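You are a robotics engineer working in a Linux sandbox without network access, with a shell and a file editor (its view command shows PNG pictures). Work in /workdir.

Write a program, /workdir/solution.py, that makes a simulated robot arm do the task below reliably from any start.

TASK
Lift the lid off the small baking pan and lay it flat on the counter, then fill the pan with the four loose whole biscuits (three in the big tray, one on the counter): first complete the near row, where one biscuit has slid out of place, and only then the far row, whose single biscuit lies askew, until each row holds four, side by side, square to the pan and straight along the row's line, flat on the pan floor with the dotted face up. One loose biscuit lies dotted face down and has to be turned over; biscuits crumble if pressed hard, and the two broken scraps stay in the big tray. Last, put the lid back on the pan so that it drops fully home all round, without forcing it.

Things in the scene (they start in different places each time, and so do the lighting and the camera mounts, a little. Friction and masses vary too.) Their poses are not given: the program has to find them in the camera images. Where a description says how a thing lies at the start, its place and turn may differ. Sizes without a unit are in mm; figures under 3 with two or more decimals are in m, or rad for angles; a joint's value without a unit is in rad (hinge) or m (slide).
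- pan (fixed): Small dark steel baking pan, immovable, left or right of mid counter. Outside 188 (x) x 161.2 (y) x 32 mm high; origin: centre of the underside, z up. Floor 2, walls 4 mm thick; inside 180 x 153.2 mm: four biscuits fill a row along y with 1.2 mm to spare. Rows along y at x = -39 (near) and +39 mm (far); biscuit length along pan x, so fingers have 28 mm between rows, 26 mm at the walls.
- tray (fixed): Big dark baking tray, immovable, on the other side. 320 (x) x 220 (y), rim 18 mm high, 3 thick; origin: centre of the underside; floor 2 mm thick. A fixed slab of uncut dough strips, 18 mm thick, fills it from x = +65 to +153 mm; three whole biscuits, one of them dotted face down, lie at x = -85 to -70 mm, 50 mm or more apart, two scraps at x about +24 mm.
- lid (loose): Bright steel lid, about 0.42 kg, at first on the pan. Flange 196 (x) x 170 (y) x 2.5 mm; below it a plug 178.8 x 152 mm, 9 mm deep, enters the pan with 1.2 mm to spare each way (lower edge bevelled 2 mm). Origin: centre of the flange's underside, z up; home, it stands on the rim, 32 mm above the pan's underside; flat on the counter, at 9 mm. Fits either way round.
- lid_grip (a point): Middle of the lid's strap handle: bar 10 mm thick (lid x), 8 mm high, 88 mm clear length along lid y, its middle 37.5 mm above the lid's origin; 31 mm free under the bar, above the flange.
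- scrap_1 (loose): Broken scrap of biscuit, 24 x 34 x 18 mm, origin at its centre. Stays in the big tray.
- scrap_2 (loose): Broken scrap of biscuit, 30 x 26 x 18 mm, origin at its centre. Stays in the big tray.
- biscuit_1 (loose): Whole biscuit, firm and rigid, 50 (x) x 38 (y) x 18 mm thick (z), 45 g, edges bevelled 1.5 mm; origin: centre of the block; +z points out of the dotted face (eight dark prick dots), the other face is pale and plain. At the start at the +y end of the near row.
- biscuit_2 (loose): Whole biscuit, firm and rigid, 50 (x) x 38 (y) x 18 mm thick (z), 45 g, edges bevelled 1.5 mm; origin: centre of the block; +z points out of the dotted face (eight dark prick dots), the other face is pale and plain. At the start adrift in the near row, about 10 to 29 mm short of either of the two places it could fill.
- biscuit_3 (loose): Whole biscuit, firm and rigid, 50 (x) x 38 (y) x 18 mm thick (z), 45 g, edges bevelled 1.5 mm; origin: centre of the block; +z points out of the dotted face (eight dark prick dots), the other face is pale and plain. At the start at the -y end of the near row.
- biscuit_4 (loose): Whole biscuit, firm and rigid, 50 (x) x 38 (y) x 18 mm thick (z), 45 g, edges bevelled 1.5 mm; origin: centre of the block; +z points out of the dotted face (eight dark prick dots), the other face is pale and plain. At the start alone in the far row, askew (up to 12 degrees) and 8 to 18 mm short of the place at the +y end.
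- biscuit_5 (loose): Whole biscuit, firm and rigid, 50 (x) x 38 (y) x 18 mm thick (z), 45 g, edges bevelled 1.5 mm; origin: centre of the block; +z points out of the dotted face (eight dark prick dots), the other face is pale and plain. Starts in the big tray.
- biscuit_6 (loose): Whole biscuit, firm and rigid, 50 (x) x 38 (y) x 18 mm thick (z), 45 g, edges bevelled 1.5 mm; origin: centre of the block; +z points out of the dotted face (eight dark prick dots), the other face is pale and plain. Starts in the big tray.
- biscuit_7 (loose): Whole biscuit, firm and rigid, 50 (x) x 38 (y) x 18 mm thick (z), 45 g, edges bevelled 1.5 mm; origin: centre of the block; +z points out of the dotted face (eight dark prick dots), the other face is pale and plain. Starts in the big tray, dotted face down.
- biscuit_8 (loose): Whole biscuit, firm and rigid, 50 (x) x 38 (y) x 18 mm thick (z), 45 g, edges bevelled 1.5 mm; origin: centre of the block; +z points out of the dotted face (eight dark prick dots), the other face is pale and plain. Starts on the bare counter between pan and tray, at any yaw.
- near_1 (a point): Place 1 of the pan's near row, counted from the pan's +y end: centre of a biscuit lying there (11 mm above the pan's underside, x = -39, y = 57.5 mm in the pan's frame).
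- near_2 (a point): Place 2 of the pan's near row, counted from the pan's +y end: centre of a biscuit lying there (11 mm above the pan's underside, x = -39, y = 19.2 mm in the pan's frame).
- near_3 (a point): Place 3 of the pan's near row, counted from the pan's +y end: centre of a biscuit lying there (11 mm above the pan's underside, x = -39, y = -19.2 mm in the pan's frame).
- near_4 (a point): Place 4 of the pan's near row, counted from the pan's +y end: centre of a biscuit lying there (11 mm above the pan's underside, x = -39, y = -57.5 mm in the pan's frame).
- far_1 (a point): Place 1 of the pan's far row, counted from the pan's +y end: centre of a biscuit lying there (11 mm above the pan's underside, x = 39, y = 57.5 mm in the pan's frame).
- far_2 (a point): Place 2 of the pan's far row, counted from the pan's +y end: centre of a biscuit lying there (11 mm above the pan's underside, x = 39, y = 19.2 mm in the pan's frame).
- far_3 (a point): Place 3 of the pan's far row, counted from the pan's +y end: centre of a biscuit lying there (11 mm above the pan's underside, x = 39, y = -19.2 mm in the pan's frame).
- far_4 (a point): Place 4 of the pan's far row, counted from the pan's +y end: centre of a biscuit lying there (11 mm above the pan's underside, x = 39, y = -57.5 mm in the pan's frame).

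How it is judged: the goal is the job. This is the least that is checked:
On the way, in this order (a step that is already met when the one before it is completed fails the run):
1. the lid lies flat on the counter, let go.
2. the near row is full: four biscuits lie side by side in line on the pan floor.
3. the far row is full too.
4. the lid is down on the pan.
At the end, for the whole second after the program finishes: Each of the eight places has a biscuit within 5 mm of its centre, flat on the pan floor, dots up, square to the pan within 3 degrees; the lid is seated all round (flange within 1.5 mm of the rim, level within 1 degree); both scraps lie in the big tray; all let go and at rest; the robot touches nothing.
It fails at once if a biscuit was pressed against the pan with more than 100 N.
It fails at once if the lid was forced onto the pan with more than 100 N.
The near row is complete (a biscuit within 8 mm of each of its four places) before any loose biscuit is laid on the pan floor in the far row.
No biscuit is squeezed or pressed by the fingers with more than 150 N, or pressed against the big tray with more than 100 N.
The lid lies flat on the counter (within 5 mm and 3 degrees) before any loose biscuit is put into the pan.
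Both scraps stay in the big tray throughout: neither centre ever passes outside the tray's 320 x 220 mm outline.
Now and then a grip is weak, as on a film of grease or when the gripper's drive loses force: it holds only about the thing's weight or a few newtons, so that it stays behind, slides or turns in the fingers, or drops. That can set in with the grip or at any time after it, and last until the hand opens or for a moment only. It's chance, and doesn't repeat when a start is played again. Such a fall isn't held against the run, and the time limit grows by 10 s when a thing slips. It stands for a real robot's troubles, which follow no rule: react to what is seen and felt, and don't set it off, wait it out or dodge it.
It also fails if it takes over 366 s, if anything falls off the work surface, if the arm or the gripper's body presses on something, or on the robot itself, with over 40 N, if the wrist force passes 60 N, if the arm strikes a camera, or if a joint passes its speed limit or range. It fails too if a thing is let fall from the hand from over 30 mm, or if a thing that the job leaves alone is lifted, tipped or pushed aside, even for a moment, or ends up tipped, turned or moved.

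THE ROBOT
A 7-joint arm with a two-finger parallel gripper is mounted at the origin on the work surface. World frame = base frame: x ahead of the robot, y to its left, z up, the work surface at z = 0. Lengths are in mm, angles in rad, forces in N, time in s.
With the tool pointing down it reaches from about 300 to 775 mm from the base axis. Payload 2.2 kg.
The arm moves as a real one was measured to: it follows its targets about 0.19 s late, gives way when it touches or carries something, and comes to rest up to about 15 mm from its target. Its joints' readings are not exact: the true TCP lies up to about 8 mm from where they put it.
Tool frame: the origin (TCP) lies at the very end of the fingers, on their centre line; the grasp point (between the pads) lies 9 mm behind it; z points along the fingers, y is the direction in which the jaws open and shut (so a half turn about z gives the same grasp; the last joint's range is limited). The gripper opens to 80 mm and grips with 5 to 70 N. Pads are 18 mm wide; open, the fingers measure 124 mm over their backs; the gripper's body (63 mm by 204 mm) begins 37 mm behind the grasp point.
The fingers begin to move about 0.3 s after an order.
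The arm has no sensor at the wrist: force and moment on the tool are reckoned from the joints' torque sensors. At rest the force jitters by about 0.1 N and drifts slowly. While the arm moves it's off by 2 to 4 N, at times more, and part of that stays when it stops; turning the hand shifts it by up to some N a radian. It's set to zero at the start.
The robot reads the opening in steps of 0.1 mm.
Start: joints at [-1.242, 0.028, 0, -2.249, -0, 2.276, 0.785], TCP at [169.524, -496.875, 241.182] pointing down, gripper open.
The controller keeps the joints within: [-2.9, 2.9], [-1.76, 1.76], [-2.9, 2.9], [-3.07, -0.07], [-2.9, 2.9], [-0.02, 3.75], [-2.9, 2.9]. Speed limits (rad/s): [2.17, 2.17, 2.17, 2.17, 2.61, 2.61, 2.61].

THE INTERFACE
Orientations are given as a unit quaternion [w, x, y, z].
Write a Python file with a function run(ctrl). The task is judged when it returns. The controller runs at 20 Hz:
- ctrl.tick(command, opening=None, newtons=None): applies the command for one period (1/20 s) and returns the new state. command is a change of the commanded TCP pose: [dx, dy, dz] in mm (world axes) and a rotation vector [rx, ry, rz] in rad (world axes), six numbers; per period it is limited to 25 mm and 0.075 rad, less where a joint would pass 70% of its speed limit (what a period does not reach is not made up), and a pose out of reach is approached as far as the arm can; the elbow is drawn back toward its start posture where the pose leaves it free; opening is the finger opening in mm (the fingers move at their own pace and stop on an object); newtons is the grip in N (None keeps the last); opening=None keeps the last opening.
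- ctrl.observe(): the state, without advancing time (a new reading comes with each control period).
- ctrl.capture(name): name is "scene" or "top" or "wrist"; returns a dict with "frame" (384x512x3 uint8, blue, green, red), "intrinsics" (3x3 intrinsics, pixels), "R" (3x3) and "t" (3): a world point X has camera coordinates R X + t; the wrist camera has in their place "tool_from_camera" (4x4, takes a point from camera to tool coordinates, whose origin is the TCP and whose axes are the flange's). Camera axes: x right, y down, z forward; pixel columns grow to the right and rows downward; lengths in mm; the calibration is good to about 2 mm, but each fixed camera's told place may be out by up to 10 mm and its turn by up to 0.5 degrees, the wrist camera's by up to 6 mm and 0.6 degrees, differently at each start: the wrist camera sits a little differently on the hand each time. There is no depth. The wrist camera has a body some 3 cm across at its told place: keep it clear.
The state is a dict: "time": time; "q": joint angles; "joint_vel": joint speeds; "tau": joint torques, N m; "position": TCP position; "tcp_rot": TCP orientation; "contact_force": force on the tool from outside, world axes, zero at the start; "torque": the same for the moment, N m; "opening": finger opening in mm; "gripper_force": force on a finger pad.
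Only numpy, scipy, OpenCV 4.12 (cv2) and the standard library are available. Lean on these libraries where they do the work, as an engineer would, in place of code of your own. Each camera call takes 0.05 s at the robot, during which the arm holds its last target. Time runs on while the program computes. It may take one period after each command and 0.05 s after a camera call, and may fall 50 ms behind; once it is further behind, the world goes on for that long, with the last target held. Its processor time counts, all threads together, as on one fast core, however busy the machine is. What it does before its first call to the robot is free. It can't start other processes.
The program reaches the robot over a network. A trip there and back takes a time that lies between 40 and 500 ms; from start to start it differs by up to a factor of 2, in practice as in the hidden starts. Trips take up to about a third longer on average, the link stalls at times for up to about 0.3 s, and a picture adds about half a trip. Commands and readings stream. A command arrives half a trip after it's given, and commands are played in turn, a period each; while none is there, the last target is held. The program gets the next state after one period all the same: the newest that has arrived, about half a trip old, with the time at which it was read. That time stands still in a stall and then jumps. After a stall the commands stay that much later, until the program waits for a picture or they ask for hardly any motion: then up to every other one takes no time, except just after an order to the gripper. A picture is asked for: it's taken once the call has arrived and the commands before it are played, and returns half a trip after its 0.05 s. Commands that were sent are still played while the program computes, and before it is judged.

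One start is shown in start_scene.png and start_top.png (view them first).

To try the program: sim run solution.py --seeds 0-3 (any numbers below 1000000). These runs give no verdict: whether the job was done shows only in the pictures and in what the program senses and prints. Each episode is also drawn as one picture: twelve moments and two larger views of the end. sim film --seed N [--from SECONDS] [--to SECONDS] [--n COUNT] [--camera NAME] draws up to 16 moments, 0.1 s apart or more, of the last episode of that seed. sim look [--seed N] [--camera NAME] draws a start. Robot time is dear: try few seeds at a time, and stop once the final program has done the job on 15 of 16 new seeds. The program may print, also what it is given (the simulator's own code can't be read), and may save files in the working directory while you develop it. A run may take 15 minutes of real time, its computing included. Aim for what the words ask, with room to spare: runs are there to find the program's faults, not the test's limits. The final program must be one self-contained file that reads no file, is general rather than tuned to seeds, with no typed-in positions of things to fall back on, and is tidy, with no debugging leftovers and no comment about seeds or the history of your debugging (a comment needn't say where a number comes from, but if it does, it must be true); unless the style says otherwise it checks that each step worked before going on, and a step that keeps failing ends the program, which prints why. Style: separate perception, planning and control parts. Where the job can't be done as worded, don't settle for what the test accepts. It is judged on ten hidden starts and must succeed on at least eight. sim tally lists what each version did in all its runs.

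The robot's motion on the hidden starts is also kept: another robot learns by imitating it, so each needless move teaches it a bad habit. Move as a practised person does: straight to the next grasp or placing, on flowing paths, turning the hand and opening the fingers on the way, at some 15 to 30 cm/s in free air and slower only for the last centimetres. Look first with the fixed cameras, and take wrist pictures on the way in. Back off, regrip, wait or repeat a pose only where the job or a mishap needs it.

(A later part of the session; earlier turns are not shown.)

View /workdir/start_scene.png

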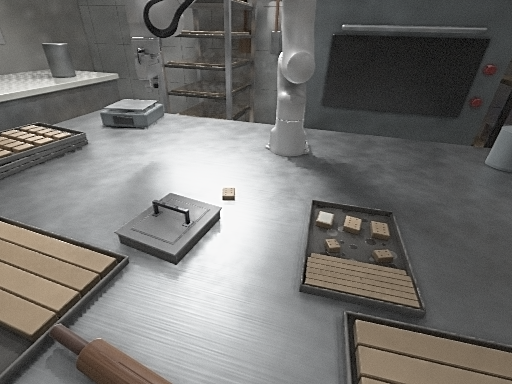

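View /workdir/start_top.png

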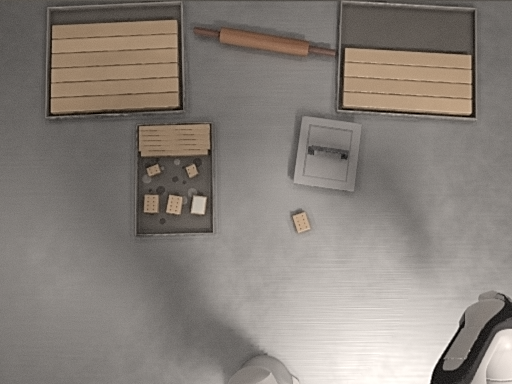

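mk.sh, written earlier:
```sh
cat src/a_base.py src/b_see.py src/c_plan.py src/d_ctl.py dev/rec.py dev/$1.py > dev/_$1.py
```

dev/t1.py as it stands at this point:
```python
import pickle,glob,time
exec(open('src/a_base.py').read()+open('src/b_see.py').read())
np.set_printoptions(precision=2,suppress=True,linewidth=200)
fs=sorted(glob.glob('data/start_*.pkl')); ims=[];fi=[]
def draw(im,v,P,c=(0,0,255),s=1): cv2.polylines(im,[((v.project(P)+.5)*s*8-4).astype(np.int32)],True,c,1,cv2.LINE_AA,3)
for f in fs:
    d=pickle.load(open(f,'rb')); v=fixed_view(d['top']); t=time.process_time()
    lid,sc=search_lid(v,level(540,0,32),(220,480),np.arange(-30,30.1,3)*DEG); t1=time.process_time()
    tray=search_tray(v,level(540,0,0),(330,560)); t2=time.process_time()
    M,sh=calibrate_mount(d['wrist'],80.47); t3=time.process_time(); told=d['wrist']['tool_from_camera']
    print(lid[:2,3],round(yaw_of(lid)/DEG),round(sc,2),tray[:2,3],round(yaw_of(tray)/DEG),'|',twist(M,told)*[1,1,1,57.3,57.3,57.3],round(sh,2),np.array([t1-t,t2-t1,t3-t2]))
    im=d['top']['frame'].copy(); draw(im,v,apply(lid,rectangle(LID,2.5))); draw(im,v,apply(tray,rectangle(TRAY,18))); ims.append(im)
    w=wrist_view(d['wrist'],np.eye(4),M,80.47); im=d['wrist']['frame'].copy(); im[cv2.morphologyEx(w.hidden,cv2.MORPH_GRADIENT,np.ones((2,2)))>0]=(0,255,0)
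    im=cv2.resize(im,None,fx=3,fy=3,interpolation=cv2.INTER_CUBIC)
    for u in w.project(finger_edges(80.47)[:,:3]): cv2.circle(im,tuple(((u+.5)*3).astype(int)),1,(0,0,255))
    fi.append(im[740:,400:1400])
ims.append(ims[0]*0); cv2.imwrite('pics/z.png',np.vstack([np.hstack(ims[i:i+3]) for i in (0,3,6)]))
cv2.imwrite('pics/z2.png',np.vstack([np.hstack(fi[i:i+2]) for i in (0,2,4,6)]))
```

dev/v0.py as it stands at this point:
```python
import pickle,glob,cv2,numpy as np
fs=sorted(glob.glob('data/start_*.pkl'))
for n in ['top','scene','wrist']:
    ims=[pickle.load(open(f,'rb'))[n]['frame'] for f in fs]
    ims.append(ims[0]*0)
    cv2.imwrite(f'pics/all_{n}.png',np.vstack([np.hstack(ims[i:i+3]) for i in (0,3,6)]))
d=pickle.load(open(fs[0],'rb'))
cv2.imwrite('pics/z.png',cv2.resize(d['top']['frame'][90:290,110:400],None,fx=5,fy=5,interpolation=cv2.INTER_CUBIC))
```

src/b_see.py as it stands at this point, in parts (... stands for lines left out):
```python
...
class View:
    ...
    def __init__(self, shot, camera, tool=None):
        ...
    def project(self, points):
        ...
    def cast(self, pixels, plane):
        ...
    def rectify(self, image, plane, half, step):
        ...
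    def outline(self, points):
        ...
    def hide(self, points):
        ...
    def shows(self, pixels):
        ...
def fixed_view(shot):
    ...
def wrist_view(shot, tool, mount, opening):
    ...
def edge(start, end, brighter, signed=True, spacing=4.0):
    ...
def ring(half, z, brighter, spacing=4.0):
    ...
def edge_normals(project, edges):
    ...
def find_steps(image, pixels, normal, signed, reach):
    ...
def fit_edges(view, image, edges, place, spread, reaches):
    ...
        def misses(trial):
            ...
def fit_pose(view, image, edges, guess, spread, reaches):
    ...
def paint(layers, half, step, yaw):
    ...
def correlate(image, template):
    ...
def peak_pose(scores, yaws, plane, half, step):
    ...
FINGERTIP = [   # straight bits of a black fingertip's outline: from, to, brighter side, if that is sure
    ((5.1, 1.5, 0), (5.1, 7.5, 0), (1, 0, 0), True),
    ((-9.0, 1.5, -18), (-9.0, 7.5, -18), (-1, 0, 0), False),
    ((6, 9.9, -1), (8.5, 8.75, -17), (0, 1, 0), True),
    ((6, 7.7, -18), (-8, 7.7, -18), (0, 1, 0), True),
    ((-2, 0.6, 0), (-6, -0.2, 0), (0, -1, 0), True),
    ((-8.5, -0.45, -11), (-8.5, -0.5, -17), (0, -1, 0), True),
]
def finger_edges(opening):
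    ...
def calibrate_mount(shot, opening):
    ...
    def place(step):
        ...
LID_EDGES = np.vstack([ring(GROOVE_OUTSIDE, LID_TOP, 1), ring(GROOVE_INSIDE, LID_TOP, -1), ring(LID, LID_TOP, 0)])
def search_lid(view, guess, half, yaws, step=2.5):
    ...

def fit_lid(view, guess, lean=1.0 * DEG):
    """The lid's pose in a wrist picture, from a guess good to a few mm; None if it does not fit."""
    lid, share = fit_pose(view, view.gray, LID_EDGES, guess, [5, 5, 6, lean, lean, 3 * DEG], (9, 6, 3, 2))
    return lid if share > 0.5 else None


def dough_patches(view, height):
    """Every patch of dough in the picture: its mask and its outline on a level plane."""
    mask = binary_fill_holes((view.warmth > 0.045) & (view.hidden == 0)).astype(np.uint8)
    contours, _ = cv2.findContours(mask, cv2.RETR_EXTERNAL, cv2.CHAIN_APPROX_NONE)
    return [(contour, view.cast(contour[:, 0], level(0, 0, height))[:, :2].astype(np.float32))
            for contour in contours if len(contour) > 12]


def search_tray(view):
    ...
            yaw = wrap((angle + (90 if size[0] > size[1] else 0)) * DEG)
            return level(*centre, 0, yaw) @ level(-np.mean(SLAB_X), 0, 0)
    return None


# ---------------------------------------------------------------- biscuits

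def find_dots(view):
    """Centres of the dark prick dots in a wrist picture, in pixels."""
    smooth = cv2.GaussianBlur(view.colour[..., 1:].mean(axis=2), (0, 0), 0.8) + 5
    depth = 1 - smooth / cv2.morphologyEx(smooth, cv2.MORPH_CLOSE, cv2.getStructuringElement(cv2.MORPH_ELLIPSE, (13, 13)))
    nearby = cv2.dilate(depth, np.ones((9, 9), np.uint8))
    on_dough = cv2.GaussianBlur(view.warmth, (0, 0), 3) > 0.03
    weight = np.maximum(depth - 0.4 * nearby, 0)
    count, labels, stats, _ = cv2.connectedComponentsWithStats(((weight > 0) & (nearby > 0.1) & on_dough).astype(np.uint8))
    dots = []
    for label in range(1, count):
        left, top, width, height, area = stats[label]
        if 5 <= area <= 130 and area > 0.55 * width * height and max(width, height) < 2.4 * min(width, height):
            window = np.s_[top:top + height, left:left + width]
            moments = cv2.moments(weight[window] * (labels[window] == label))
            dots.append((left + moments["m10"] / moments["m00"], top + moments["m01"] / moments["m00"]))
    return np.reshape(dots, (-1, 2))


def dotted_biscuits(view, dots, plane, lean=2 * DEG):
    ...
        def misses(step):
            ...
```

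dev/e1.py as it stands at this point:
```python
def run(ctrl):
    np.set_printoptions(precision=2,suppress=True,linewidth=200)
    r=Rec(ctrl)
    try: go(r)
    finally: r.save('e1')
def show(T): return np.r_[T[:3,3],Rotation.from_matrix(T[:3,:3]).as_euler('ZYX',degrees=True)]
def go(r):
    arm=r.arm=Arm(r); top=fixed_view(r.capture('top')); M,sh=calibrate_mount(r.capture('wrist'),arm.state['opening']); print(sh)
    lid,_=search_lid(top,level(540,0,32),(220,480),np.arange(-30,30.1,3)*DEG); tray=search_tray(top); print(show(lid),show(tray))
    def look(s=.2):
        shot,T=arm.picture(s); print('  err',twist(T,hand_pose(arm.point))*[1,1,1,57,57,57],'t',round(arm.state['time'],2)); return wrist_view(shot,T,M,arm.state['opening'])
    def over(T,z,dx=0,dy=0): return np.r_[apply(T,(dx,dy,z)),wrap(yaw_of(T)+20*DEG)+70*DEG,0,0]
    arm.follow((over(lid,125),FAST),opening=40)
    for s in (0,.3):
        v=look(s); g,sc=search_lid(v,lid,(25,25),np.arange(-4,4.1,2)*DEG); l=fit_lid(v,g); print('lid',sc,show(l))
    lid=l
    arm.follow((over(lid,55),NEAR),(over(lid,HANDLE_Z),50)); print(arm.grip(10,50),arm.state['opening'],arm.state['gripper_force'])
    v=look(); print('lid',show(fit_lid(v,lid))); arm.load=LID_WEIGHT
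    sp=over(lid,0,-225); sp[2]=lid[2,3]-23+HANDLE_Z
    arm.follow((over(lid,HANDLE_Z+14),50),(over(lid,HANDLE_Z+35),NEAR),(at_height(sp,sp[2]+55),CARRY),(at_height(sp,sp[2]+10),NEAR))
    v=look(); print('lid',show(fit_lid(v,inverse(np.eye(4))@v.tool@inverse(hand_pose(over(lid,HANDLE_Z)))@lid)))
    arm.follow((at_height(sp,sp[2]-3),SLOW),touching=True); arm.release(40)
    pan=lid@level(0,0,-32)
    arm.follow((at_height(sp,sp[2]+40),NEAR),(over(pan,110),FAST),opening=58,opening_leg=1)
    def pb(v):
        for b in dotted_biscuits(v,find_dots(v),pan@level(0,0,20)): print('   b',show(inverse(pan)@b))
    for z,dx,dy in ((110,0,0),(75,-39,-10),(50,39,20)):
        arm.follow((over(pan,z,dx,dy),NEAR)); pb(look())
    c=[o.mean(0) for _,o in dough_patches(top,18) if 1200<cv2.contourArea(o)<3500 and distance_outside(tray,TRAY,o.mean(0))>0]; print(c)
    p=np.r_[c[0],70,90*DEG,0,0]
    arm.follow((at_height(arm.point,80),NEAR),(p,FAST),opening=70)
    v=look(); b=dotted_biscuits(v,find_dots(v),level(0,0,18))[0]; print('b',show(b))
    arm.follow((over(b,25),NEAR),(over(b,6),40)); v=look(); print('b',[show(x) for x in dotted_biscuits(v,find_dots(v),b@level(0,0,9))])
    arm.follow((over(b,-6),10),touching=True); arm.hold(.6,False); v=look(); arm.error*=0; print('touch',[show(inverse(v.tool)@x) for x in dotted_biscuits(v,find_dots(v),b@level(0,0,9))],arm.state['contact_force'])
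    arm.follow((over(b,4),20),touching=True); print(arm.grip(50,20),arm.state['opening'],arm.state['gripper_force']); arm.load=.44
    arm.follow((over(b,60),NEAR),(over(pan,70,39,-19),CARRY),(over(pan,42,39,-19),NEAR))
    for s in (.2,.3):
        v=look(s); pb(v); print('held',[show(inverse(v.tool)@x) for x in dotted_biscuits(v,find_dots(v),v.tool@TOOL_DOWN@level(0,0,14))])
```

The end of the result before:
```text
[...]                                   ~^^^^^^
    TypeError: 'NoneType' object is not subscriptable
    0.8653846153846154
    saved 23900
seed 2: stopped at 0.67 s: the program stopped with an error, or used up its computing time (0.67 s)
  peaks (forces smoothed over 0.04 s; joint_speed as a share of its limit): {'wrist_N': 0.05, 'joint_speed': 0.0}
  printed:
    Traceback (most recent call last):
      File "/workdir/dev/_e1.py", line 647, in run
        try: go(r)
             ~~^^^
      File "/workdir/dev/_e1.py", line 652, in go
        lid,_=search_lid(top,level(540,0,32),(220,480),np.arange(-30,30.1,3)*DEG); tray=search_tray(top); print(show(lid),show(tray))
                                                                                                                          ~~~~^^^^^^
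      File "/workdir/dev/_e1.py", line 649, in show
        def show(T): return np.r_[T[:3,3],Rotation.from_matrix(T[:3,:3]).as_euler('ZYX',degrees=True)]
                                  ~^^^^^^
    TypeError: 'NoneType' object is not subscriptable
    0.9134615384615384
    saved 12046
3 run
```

```bash
cd /workdir; cat > dev/t3.py <<'E'
import pickle,glob,time
exec(open('src/a_base.py').read()+open('src/b_see.py').read())
np.set_printoptions(precision=2,suppress=True,linewidth=200)
ims=[]
for f in sorted(glob.glob('data/start_*.pkl')):
    d=pickle.load(open(f,'rb')); v=fixed_view(d['top'])
    print([np.round(cv2.minAreaRect(o)[1]) for _,o in dough_patches(v,18)])
    ims.append(cv2.resize(np.clip(v.warmth*2000+40,0,255).astype(np.uint8)[80:290,70:450],None,fx=2,fy=2))
cv2.imwrite('pics/z.png',np.vstack([np.hstack(ims[i:i+2]) for i in (0,2,4,6)]))
E
python3 dev/t3.py
```

View /workdir/pics/z.png

```text
[array([ 4., 25.]), array([43., 55.]), array([55., 66.]), array([116.,  67.]), array([41., 49.]), array([387., 199.]), array([419.,  60.]), array([472., 501.])]
[array([19.,  5.]), array([31., 64.]), array([64., 61.]), array([56., 45.]), array([ 74., 133.]), array([40., 44.]), array([34., 45.]), array([215., 139.]), array([392., 198.]), array([431.,  61.]), array([ 9., 16.]), array([330., 396.])]
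[array([27.,  5.]), array([53., 39.]), array([42.,  3.]), array([63., 27.]), array([65., 50.]), array([53., 65.]), array([44., 48.]), array([214., 154.]), array([392., 200.]), array([423.,  59.]), array([290., 389.])]
[array([ 3., 23.]), array([ 6., 59.]), array([ 64., 116.]), array([65., 58.]), array([50., 40.]), array([54., 46.]), array([153., 214.]), array([387., 199.]), array([422.,  57.]), array([324., 392.])]
[array([54., 63.]), array([ 70., 105.]), array([44., 54.]), array([41., 46.]), array([214., 159.]), array([389., 197.]), array([420.,  50.]), array([286., 387.]), array([76.,  6.]), array([ 3., 20.]), array([ 3., 39.]), array([53.,  7.]), array([ 3., 36.])]
[array([59., 65.]), array([ 68., 131.]), array([58., 48.]), array([53., 40.]), array([211., 154.]), array([389., 198.]), array([427.,  55.]), array([290., 390.]), array([28.,  6.])]
[array([ 62., 110.]), array([ 5., 43.]), array([65., 59.]), array([26.,  4.]), array([43., 54.]), array([46., 42.]), array([151., 212.]), array([393., 197.]), array([423.,  58.]), array([309., 390.])]
[array([65., 59.]), array([64., 55.]), array([66., 64.]), array([45., 57.]), array([45., 44.]), array([53., 42.]), array([215., 109.]), array([391., 199.]), array([428.,  59.]), array([293., 393.]), array([28.,  9.])]
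```

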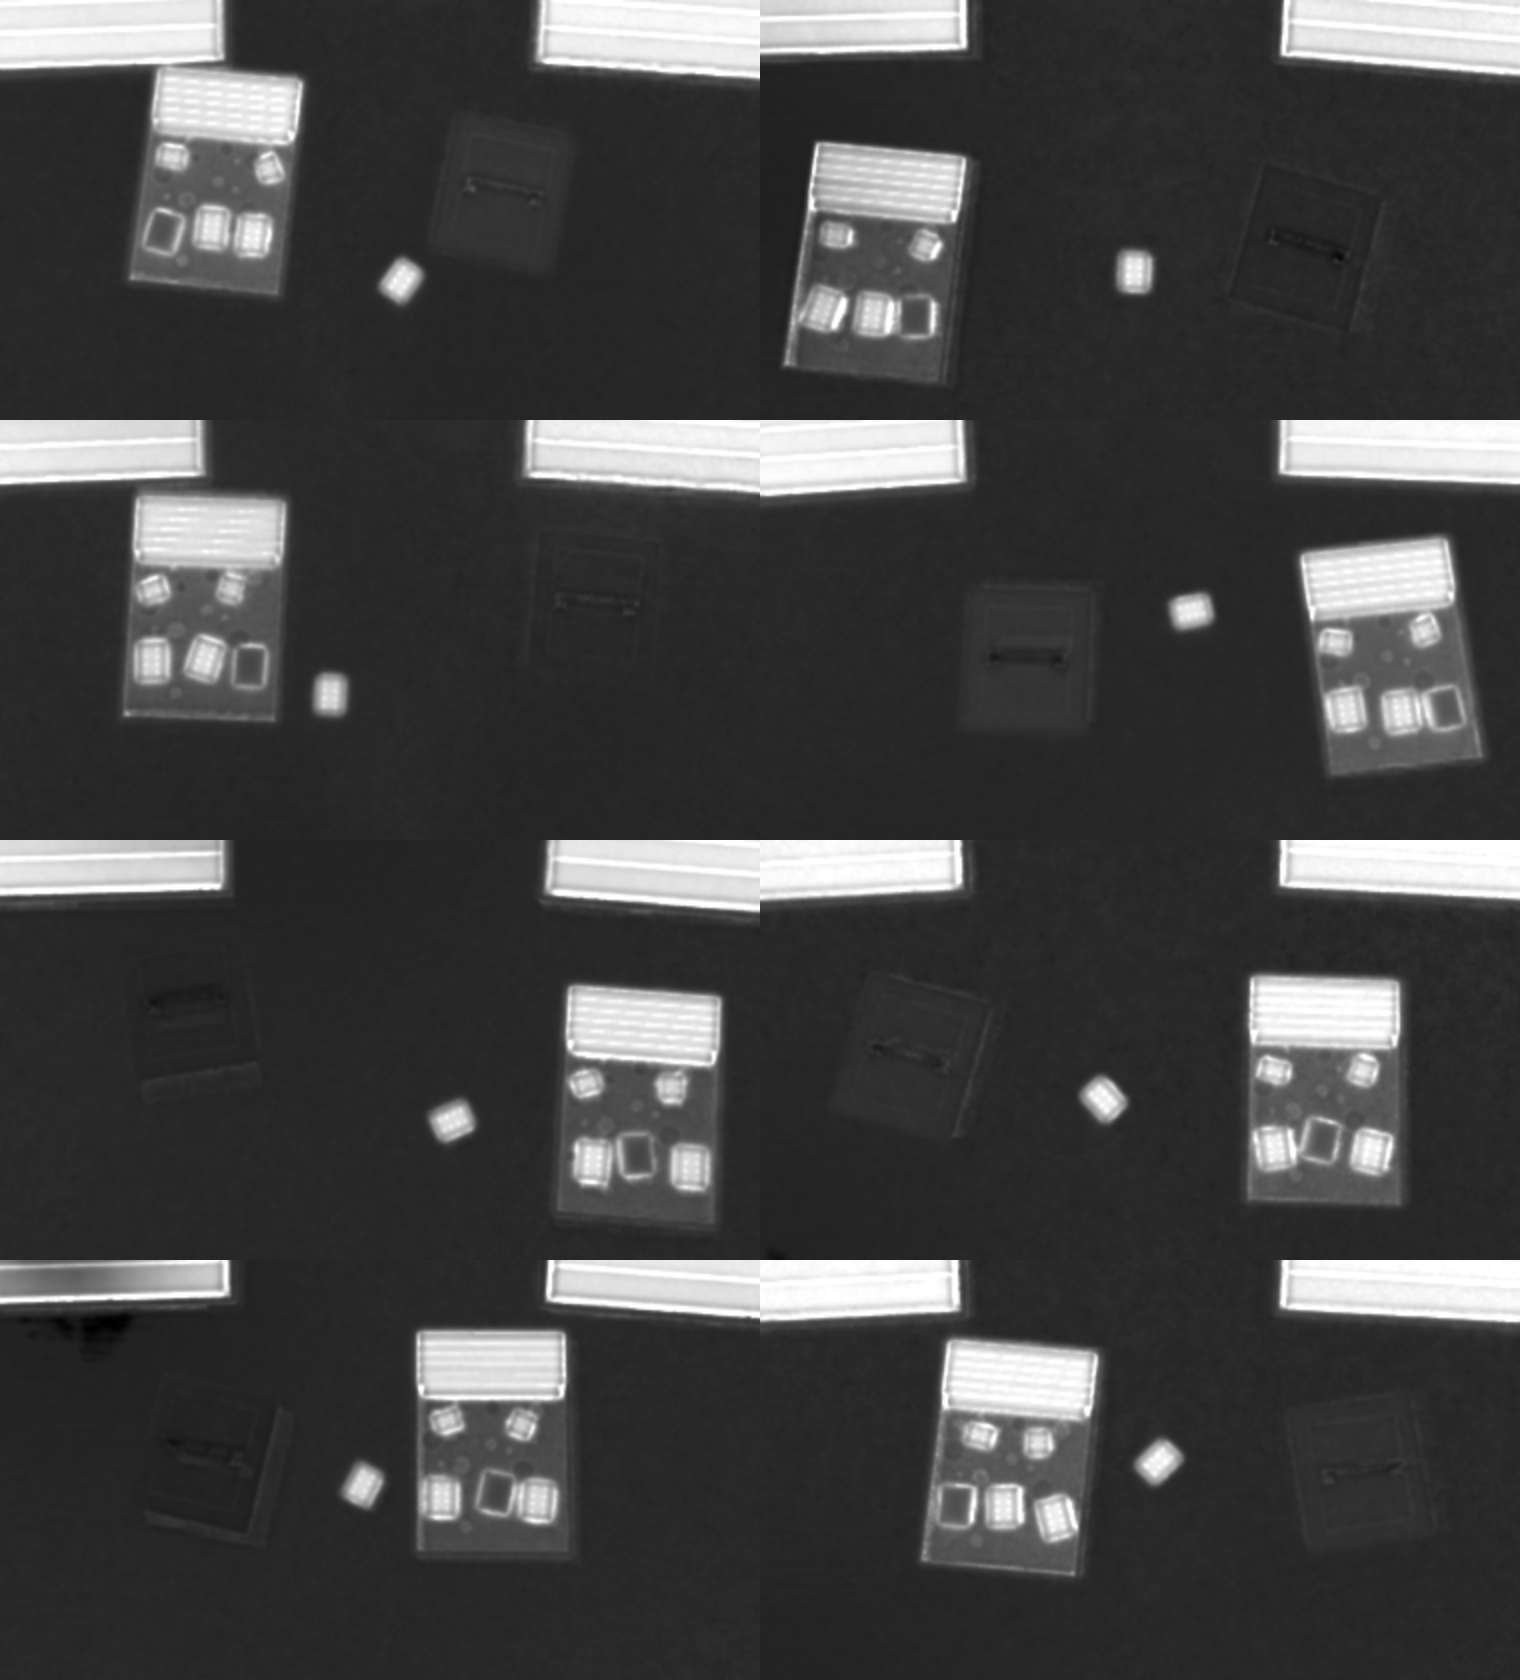

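```bash
cd /workdir; python3 - <<'E'
s=open('src/b_see.py').read()
a=s.index('def dough_patches'); b=s.index('def find_dots')
s=s[:a]+'''def search_tray(view, zone, half, step=4.0):
    """The tray's pose from its warm floor and the slab of dough at its far end; None if not seen."""
    area = (half[0] + 200, half[1] + 200)
    shade = np.interp(view.warmth, (0.003, 0.022, 0.05, 0.08), (0, 0.5, 0.5, 1)).astype(np.float32)
    flat = view.rectify(shade, zone @ level(0, 0, TRAY_RIM), area, step)
    yaws = np.arange(-30, 30.1, 2) * DEG
    slab, slab_centre = (np.ptp(SLAB_X) / 2, TRAY[1] - 4), (np.mean(SLAB_X), 0)
    scores = []
    for yaw in yaws:
        template = paint([(TRAY, (0, 0), 0.5), (slab, slab_centre, 0.5)], 200, step, yaw)
        scores.append(cv2.matchTemplate(flat, template, cv2.TM_CCOEFF_NORMED))
    tray, score = peak_pose(np.array(scores), yaws, zone, half, step)
    return tray if score > 0.6 else None


# ---------------------------------------------------------------- biscuits

FACE_DOWN = pose(rotvec=(np.pi, 0, 0))


def search_biscuits(view, zone, half, tray, dotted, pale, step=2.5):
    """Rough poses of so many dotted and pale-faced biscuits in a picture from high above."""
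    plane = zone @ level(0, 0, BISCUIT[2])
    dough = view.rectify(np.clip((view.warmth - 0.025) / 0.05, 0, 1).astype(np.float32), plane, half, step)
    light = view.rectify(np.log(view.gray + 10), plane, half, step)
    x, y = np.meshgrid(np.arange(dough.shape[1]) * step - half[0], np.arange(dough.shape[0]) * step - half[1])
    where = np.dstack([x, y]) + zone[:2, 3]
    allowed = distance_outside(tray @ level(TRAY[0], 0, 0), (TRAY[0], TRAY[1]), where) > 10
    yaws = np.arange(-90, 90, 7.5) * DEG
    full, hollow = [], []
    for yaw in yaws:
        inner, face, outer = (paint([(BISCUIT[:2] / 2 + grown, (0, 0), 1)], 45, step, yaw) for grown in (-5, 1, 9))
        inner, rim, face, around = (t / t.sum() for t in (inner, face - inner, face, outer - face))
        full.append(correlate(dough, face - 0.8 * around))
        hollow.append(correlate(dough, rim - inner - 0.5 * around) + 0.5 * correlate(light, inner - around))
    found = []
    for scores, count, side_up in ((np.array(hollow), pale, FACE_DOWN), (np.array(full), dotted, np.eye(4))):
        for _ in range(count):
            top, score = peak_pose(np.where(allowed, scores, 0), yaws, plane, half, step)
            if score > 0.3:
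                found.append(top @ level(0, 0, -BISCUIT[2] / 2) @ side_up)
                allowed &= np.linalg.norm(where - top[:2, 3], axis=2) > 36
    return found


'''+s[b:]
open('src/b_see.py','w').write(s)
s=open('dev/t1.py').read()
s=s.replace("tray=search_tray(v,level(540,0,0),(330,560))","tray=search_tray(v,level(530,0,0),(160,440)); B=search_biscuits(v,level(520,0,0),(220,480),tray,3,1)").replace("ims.append(im)","[draw(im,v,apply(b,rectangle((25,19),9*b[2,2])),(0,255,0) if b[2,2]>0 else (255,0,0)) for b in B]; ims.append(cv2.resize(im[90:290,70:450],None,fx=1.6,fy=1.6))")
open('dev/t1.py','w').write(s)
s=open('dev/e1.py').read()
s=s.replace("search_tray(top)","search_tray(top,level(530,0,0),(160,440))").replace("c=[o.mean(0) for _,o in dough_patches(top,18) if 1200<cv2.contourArea(o)<3500 and distance_outside(tray,TRAY,o.mean(0))>0]","c=[b[:2,3] for b in search_biscuits(top,level(520,0,0),(220,480),tray,3,1) if distance_outside(tray,TRAY,b[:2,3])>0]")
open('dev/e1.py','w').write(s)
E
OMP_NUM_THREADS=1 python3 dev/t1.py
```

View /workdir/pics/z.png

```text
[ 555.  -162.5] -12 1.27 [570. 236.] -4 | [-1.28  0.04 -2.2  -0.1  -0.35  0.25] 0.79 [0.43 0.25 0.08]
[ 487.5 -245. ] -15 1.32 [462. 352.] -4 | [ 3.96 -0.04  1.64  0.36 -0.13  0.01] 0.91 [0.41 0.26 0.06]
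[ 570.  -312.5] -6 1.3 [558. 228.] -2 | [-0.16 -0.73  7.24  0.41 -0.69  0.46] 0.83 [0.41 0.25 0.06]
[485.  162.5] -3 1.25 [ 486. -344.] 6 | [ 1.16  3.44  3.18 -0.3   0.   -0.02] 0.86 [0.4  0.25 0.06]
[585. 280.] 12 1.27 [ 466. -348.] -2 | [-0.81  1.87  3.7  -0.11 -0.21  0.22] 0.9 [0.4  0.25 0.06]
[512.5 302.5] -15 1.34 [ 462. -268.] -2 | [-4.13 -2.05 -0.12 -0.2  -0.43 -0.3 ] 0.69 [0.4  0.25 0.06]
[530. 255.] -12 1.38 [ 554. -148.] 2 | [-1.52 -1.7   4.61 -0.57 -0.06 -0.33] 0.91 [0.4  0.25 0.06]
[ 525. -315.] 9 1.35 [554. 164.] -6 | [ 2.38 -2.98  4.42 -0.68 -0.18  0.13] 0.82 [0.4  0.25 0.06]
```

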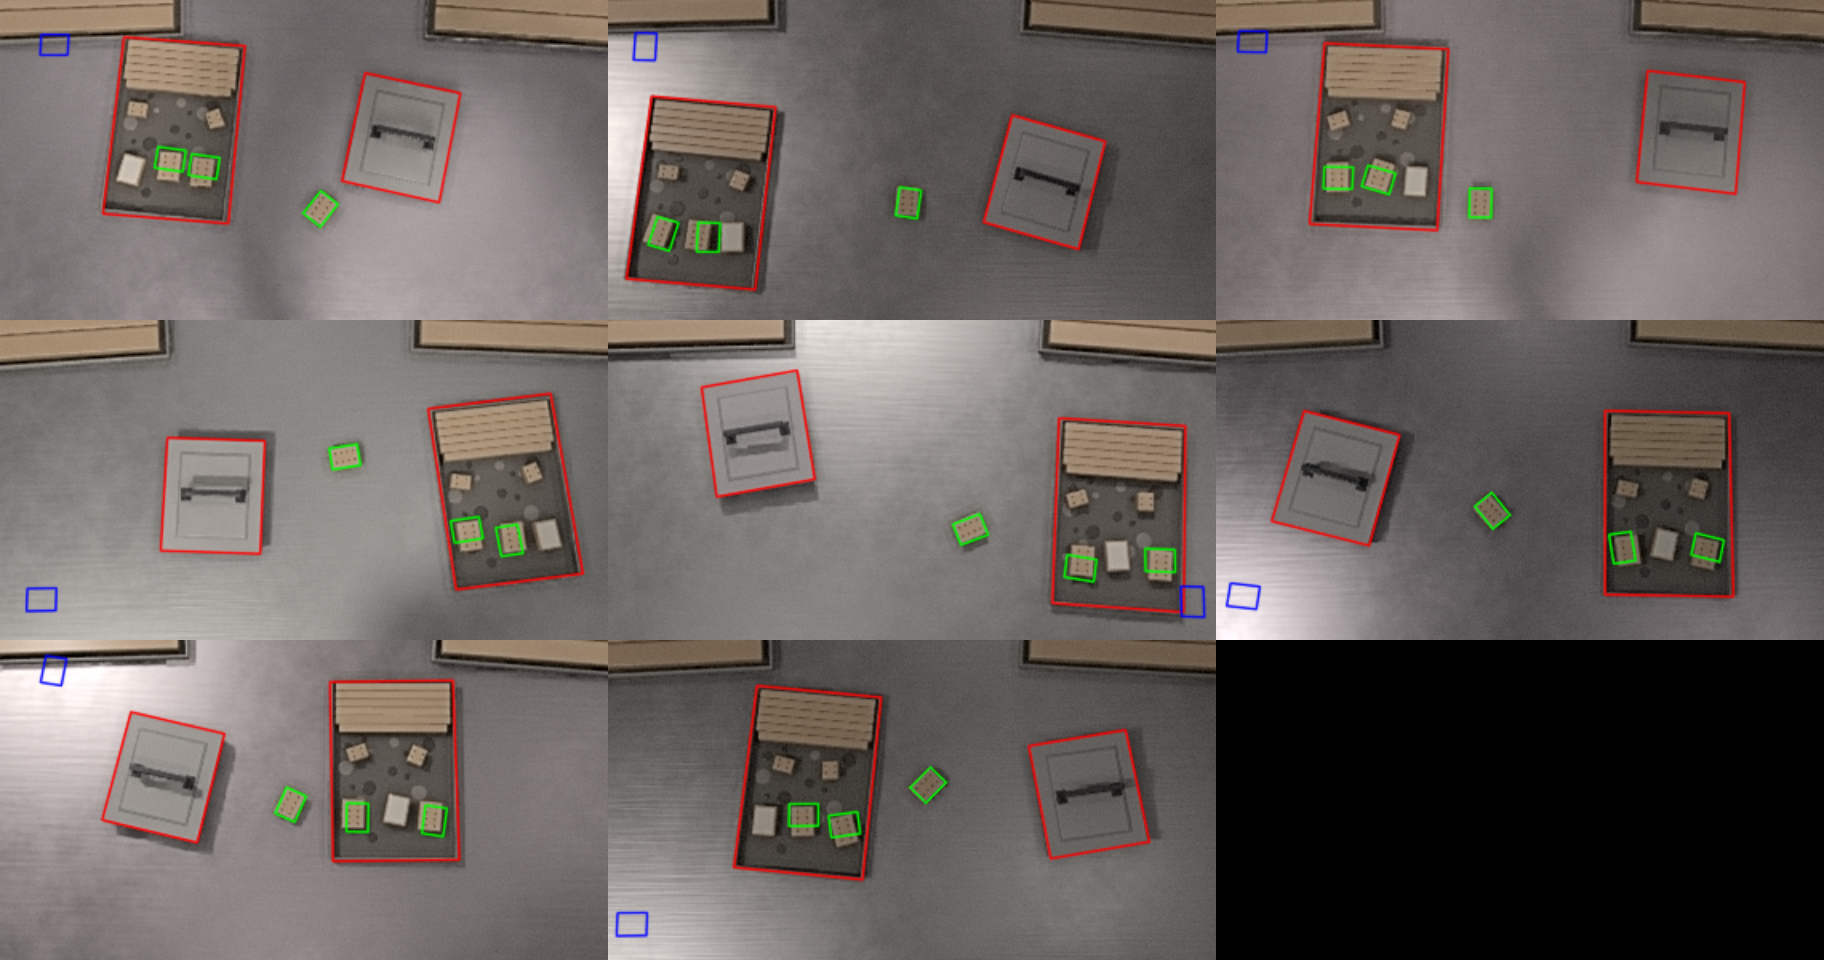

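```bash
cd /workdir; python3 - <<'E'
s=open('src/b_see.py').read()
a=s.index('def search_biscuits'); b=s.index('def find_dots')
s=s[:a]+'''def search_biscuits(view, zone, half, count, on_dark, step=2.5):
    """Rough poses of up to count biscuits lying flat within half of a zone, seen from high above."""
    plane, area, margin = zone @ level(0, 0, BISCUIT[2]), (half[0] + 45, half[1] + 45), int(45 / step)
    dough = view.rectify(np.clip((view.warmth - 0.025) / 0.05, 0, 1).astype(np.float32), plane, area, step)
    signal = 0.3 * dough + view.rectify(np.log(view.gray + 10), plane, area, step) if on_dark else dough
    yaws = np.arange(-90, 90, 7.5) * DEG
    scores = []
    for yaw in yaws:
        face, outer = (paint([(BISCUIT[:2] / 2 + grown, (0, 0), 1)], 45, step, yaw) for grown in (0, 8))
        scores.append(correlate(signal, face / face.sum() - (outer - face) / (outer - face).sum()))
    scores = np.array(scores)[:, margin:-margin, margin:-margin]
    rows, columns = np.indices(scores.shape[1:])
    found = []
    for _ in range(count):
        top, score = peak_pose(scores, yaws, plane, half, step)
        if score > 0.25:
            pale = view.rectify(view.warmth, top, (10, 10), step).mean() < 0.055
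            found.append(top @ level(0, 0, -BISCUIT[2] / 2) @ (FACE_DOWN if pale else np.eye(4)))
            x, y, _ = (inverse(plane) @ top)[:3, 3]
            scores[:, np.hypot(columns * step - half[0] - x, rows * step - half[1] - y) < 38] = 0
    return found


def search_loose_biscuits(view, tray, pan):
    """The three biscuits in the tray's near half and the one on the counter between tray and pan."""
    in_tray = search_biscuits(view, tray @ level(-78, 0, TRAY_FLOOR), (35, TRAY[1] - 20), 3, on_dark=True)
    beside = tray @ level(0, np.sign(pan[1, 3] - tray[1, 3]) * (TRAY[1] + 220), 0)
    return search_biscuits(view, beside, (190, 200), 1, on_dark=False) + in_tray


'''+s[b:]
open('src/b_see.py','w').write(s)
s=open('dev/t1.py').read()
s=s.replace("search_biscuits(v,level(520,0,0),(220,480),tray,3,1)","search_loose_biscuits(v,tray,lid)")
open('dev/t1.py','w').write(s)
s=open('dev/e1.py').read()
s=s.replace("search_biscuits(top,level(520,0,0),(220,480),tray,3,1)","search_loose_biscuits(top,tray,lid)")
open('dev/e1.py','w').write(s)
E
OMP_NUM_THREADS=1 python3 dev/t1.py >/dev/null;  sh dev/mk.sh e1; sim run dev/_e1.py --seeds 0-2
```

View /workdir/pics/z.png

```text
seed 0: ran (36.43 s, 0.68 s of it while the program computed)
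  peaks (forces smoothed over 0.04 s; joint_speed as a share of its limit): {'wrist_N': 11.31, 'joint_speed': 0.4}
  printed:
    0.7788461538461539
    [ 525. -315.   32.    9.    0.    0.] [554. 164.   0.  -6.   0.   0.]
      err [ 0.26  1.23  0.26  0.12  0.17 -0.62] t 4.93
    lid 1.1182764 [ 519.7  -328.94   34.75    7.     -0.09   -1.6 ]
      err [ 0.42 -2.02 -0.16 -0.03 -0.24  0.57] t 5.65
    lid 1.1779087 [ 522.34 -325.58   34.25    7.56   -0.16   -1.54]
    True 9.489999999999998 50.0002384185791
      err [-0.55  0.86  0.04  0.09  0.13  0.06] t 8.89
    lid [ 521.5  -322.88   34.95    7.53   -0.33   -1.37]
      err [ 0.42 -0.02  1.04 -0.1  -0.09  0.1 ] t 11.94
    lid [ 299.94 -354.49   22.99    7.54   -0.39   -1.63]
      err [ 1.52  0.51 -0.73 -0.   -0.17  0.04] t 16.76
       b [-38.67  -7.42  11.89 178.59   0.24  -0.14]
       b [  37.21   41.57   12.1  -176.16   -0.24   -0.31]
       b [-38.44  58.71  12.87   0.27  -2.09  -1.72]
       b [ -39.05  -55.66   12.   -179.96    0.33   -0.55]
      err [-1.72 -3.33 -1.16 -0.18  0.15 -0.19] t 18.36
       b [-38.43  -6.5   11.43 178.52   0.    -0.28]
       b [  37.43   42.63   11.6  -176.14   -0.2    -0.22]
       b [-38.9  -54.82  11.6  179.81  -0.3   -0.05]
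       b [-39.27  59.81  12.87  -0.23   2.72  -0.85]
      err [ 1.25  2.64  0.72 -0.01  0.16  0.26] t 20.28
       b [  37.38   43.12   12.12 -176.09    0.11   -0.06]
       b [ -38.52   60.58   12.62 -179.84    0.65    0.35]
       b [-38.57  -5.75  12.1  178.51   0.05  -0.28]
    [array([545.  , -41.18])]
      err [ 0.36 -0.19 -0.5   0.17 -0.37  0.02] t 22.87
    b [542.09 -46.63  11.87 -45.89  -0.83  -0.33]
      err [-0.25 -1.13  0.91 -0.29  0.06 -0.04] t 25.42
    b [array([541.42, -45.38,  11.63, -45.86,  -0.79,   0.37])]
      err [-0.27  0.88  6.72  0.05  0.01 -0.31] t 28.78
    touch [array([  -0.32,   -1.08,   -7.68,   89.52,    0.95, -179.57])] [-12.94  -8.13   6.12]
    True 49.78999999999999 19.988507805392146
      err [-0.6   0.54 -0.17  0.02  0.08 -0.05] t 34.04
       b [37.91 43.2  12.34  3.86  0.04 -0.04]
       b [-38.14  -5.91  12.13  -1.6   -0.07   0.08]
       b [-37.63  60.49  13.18 179.91   1.     0.19]
       b [-38.55 -54.5   12.1  179.97   0.05   0.12]
    held [array([  -1.33,    0.03,   -3.72,  -89.81,   -0.76, -179.93]), array([ 19.43, -54.93,  -9.02,  -0.22,  -3.6 , 177.28]), array([ 19.99, -62.31,  -9.45,  -0.41,  -3.47, 176.99])]
      err [ 0.61 -0.25  1.29 -0.08 -0.08 -0.05] t 34.9
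       b [  37.69   43.46   11.37 -176.16    0.26   -0.12]
       b [-38.35  -5.64  11.24  -1.56  -0.04   0.05]
       b [-37.81  60.73  12.4   -0.1   -1.05  -0.04]
       b [-39.21 -54.78  10.51 179.73  -0.39  -0.18]
    held [array([  -1.35,    0.03,   -3.7 ,  -89.83,   -0.78, -179.95]), array([ 20.28, -55.87,  -7.48,  -0.32,  -3.66, 177.35]), array([  8.88, -63.76,  -7.66,  -1.48,  -3.84, 177.58])]
    saved 719
seed 1: ran (34.63 s, 0.75 s of it while the program computed)
  peaks (forces smoothed over 0.04 s; joint_speed as a share of its limit): {'wrist_N': 16.77, 'joint_speed': 0.39}
  printed:
    0.8653846153846154
    [485.  162.5  32.   -3.    0.    0. ] [ 486. -344.    0.    6.    0.    0.]
      err [ 0.49  1.23 -0.03  0.01  0.15 -0.44] t 4.57
    lid 1.088964 [498.57 139.38  34.35  -3.64  -0.88  -0.6 ]
      err [ 0.48 -2.61 -0.06  0.01 -0.18  0.37] t 5.3
    lid 1.0167599 [497.26 143.78  34.27  -3.21  -0.92  -0.44]
    True 9.489999999999998 49.99886512756348
      err [-0.86  0.27  0.42  0.02  0.05  0.02] t 8.41
    lid [496.52 145.46  34.32  -3.16  -0.88  -0.39]
      err [-1.8   2.92 -0.14  0.02  0.16  0.2 ] t 11.36
    lid [271.48 160.37  20.85  -2.94  -0.93  -0.41]
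      err [ 1.82 -0.09 -0.98 -0.02 -0.14  0.02] t 16.05
       b [35.9  48.   10.99 -0.23 -0.25  0.09]
       b [ -40.92   58.56   10.83 -179.97   -0.67   -0.11]
       b [-40.55   6.43  11.17  -0.07  -0.08  -0.6 ]
       b [-40.46 -56.22  11.7  179.9   -0.14   0.34]
      err [ 0.69  0.08 -0.09 -0.02  0.09 -0.17] t 17.59
       b [36.46 48.03 11.91 -0.37  0.18 -0.16]
       b [-39.93  58.73  11.86 179.99   0.24   0.03]
       b [-39.87   6.76  11.98  -0.22   0.02  -0.3 ]
       b [-39.9  -56.54  11.48   0.03   0.02  -0.38]
      err [-0.8   0.02 -0.01  0.34  0.3  -0.53] t 19.43
       b [ 35.62  48.26  10.88 179.69   0.03  -0.19]
       b [ -41.14   58.65   10.3  -179.89   -0.17    0.25]
       b [-40.67   6.82  10.71  -0.09  -0.21  -0.25]
    [array([550.03, -68.3 ])]
      err [ 0.4  -1.65  0.62 -0.69 -0.06  0.73] t 21.67
    b [562.38 -85.73  11.88 -79.38  -1.08   0.3 ]
      err [-0.02  0.81 -1.03 -0.03 -0.13 -0.15] t 24.48
    b [array([560.51, -86.87,  11.71, -79.62,  -0.85,  -0.11])]
      err [ 0.17  0.51  6.74 -0.   -0.25 -0.24] t 27.48
    touch [array([ -2.61,   0.38,  -7.77,  89.73,   0.95, 179.94])] [0.15 7.66 5.05]
    True 49.78999999999999 19.996077502146363
      err [-0.8  -1.65 -0.06  0.14  0.07 -0.13] t 32.51
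       b [ 35.29  48.64  10.88 179.81  -0.12   0.15]
       b [-40.96   7.11  10.62 179.97   0.19   0.01]
       b [ -41.01   59.07   10.91 -179.75    0.38    0.18]
       b [ -40.89  -55.96   10.56 -179.79    0.21    0.2 ]
    held [array([  -2.8 ,   -0.07,   -4.15,   90.06,    0.55, -179.07])]
      err [ 1.41  0.44  1.13  0.02 -0.17  0.01] t 33.15
       b [35.85 48.74 10.44 -0.26  0.07 -0.49]
       b [-40.47   7.38  10.17  -0.13  -0.11  -0.05]
       b [-40.49  59.35  10.37   0.13  -0.24  -0.13]
       b [ -40.28  -55.37   10.37 -179.98    0.2     0.11]
    held [array([ -2.79,  -0.07,  -4.13, -89.96,  -0.54, 179.  ])]
    saved 23900
seed 2: ran (33.88 s, 0.73 s of it while the program computed)
  peaks (forces smoothed over 0.04 s; joint_speed as a share of its limit): {'wrist_N': 9.98, 'joint_speed': 0.41}
  printed:
    0.9134615384615384
    [ 487.5 -245.    32.   -15.     0.     0. ] [462. 352.   0.  -4.   0.   0.]
      err [ 0.5   2.85 -0.25  0.1   0.05 -0.43] t 4.33
    lid 1.0986944 [ 477.63 -256.42   34.54  -16.14   -0.52   -1.17]
      err [-0.62 -4.01  0.78 -0.09 -0.12  0.32] t 5.09
    lid 1.2005758 [ 479.02 -254.11   34.27  -15.84   -0.45   -1.1 ]
    True 9.489999999999998 49.99549090862274
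      err [-0.22  0.85 -0.44  0.14  0.24  0.07] t 8.2
    lid [ 479.25 -252.09   34.62  -15.99   -0.45   -0.92]
      err [ 0.83 -0.34  0.45 -0.12 -0.21  0.  ] t 11.19
    lid [ 263.61 -192.64   22.46  -16.16    0.38   -1.17]
      err [ 1.34  0.75 -1.26  0.04 -0.08  0.2 ] t 15.87
       b [ -40.04    4.24   11.25 -179.33   -0.02    0.47]
       b [35.71 44.34 11.39  8.98  0.36  0.5 ]
       b [-39.47  58.56  12.29   0.19  -1.02  -1.12]
       b [ -39.37  -55.96   11.52 -179.96    0.06   -0.36]
      err [-0.2  -2.63  0.27 -0.17  0.05 -0.28] t 17.52
       b [-38.95   4.75  11.68   0.66  -0.1    0.01]
       b [  36.82   44.85   11.83 -170.94   -0.18   -0.31]
       b [ -38.35  -55.82   11.57 -179.93   -0.08   -0.28]
       b [-39.2   59.05  13.05  -0.05   2.41  -0.9 ]
      err [-0.05  1.68  0.02  0.07  0.17  0.2 ] t 19.46
       b [  36.1    45.64   11.6  -170.95    0.14   -0.29]
       b [ -39.72    5.81   11.61 -179.35    0.07   -0.22]
       b [ -39.03   60.13   12.3  -179.63    0.69    0.64]
    [array([449.18, -10.49])]
      err [ 0.38  0.55  0.26  0.03 -0.36 -0.06] t 21.75
    b [445.49 -12.38  10.91 178.6    0.95   0.63]
      err [-0.31 -0.84 -0.4   0.07  0.15  0.04] t 23.57
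    b [array([444.8 , -10.12,  11.03, 178.54,   0.62,   0.42])]
      err [-0.48 -0.6   6.82 -0.15 -0.08 -0.12] t 26.62
    touch [array([   3.04,   -0.75,   -8.14,  -90.01,   -0.43, -179.87])] [-6.09 -0.2   7.52]
    True 49.78999999999999 19.989625168964267
      err [-1.31  0.21 -0.05  0.08  0.11  0.03] t 31.78
       b [-39.45   5.61  11.48   0.56   0.02   0.12]
       b [  36.48   45.39   11.45 -171.09    0.1     0.03]
       b [-38.24  59.85  12.71  -0.03  -1.12   0.02]
       b [ -39.13  -55.34   11.1  -179.86    0.05    0.12]
    held [array([   2.78,    0.02,   -4.  ,  -89.73,   -0.41, -179.55])]
      err [ 0.56  0.35  1.03  0.04 -0.07  0.02] t 32.43
       b [36.45 45.98 11.08  9.08 -0.12  0.36]
       b [ -39.37    5.96   11.09 -179.35   -0.04   -0.13]
       b [-38.39  60.18  12.24   0.15  -0.91  -0.05]
       b [ -38.65  -54.63   11.03 -179.82    0.1    -0.01]
    held [array([   2.8 ,    0.02,   -4.01,  -89.73,   -0.42, -179.58])]
    saved 12046
seed 0 drawn, picture: /workdir/pics/film_16_0.png
seed 1 drawn, picture: /workdir/pics/film_16_1.png
seed 2 drawn, picture: /workdir/pics/film_16_2.png
3 run
```

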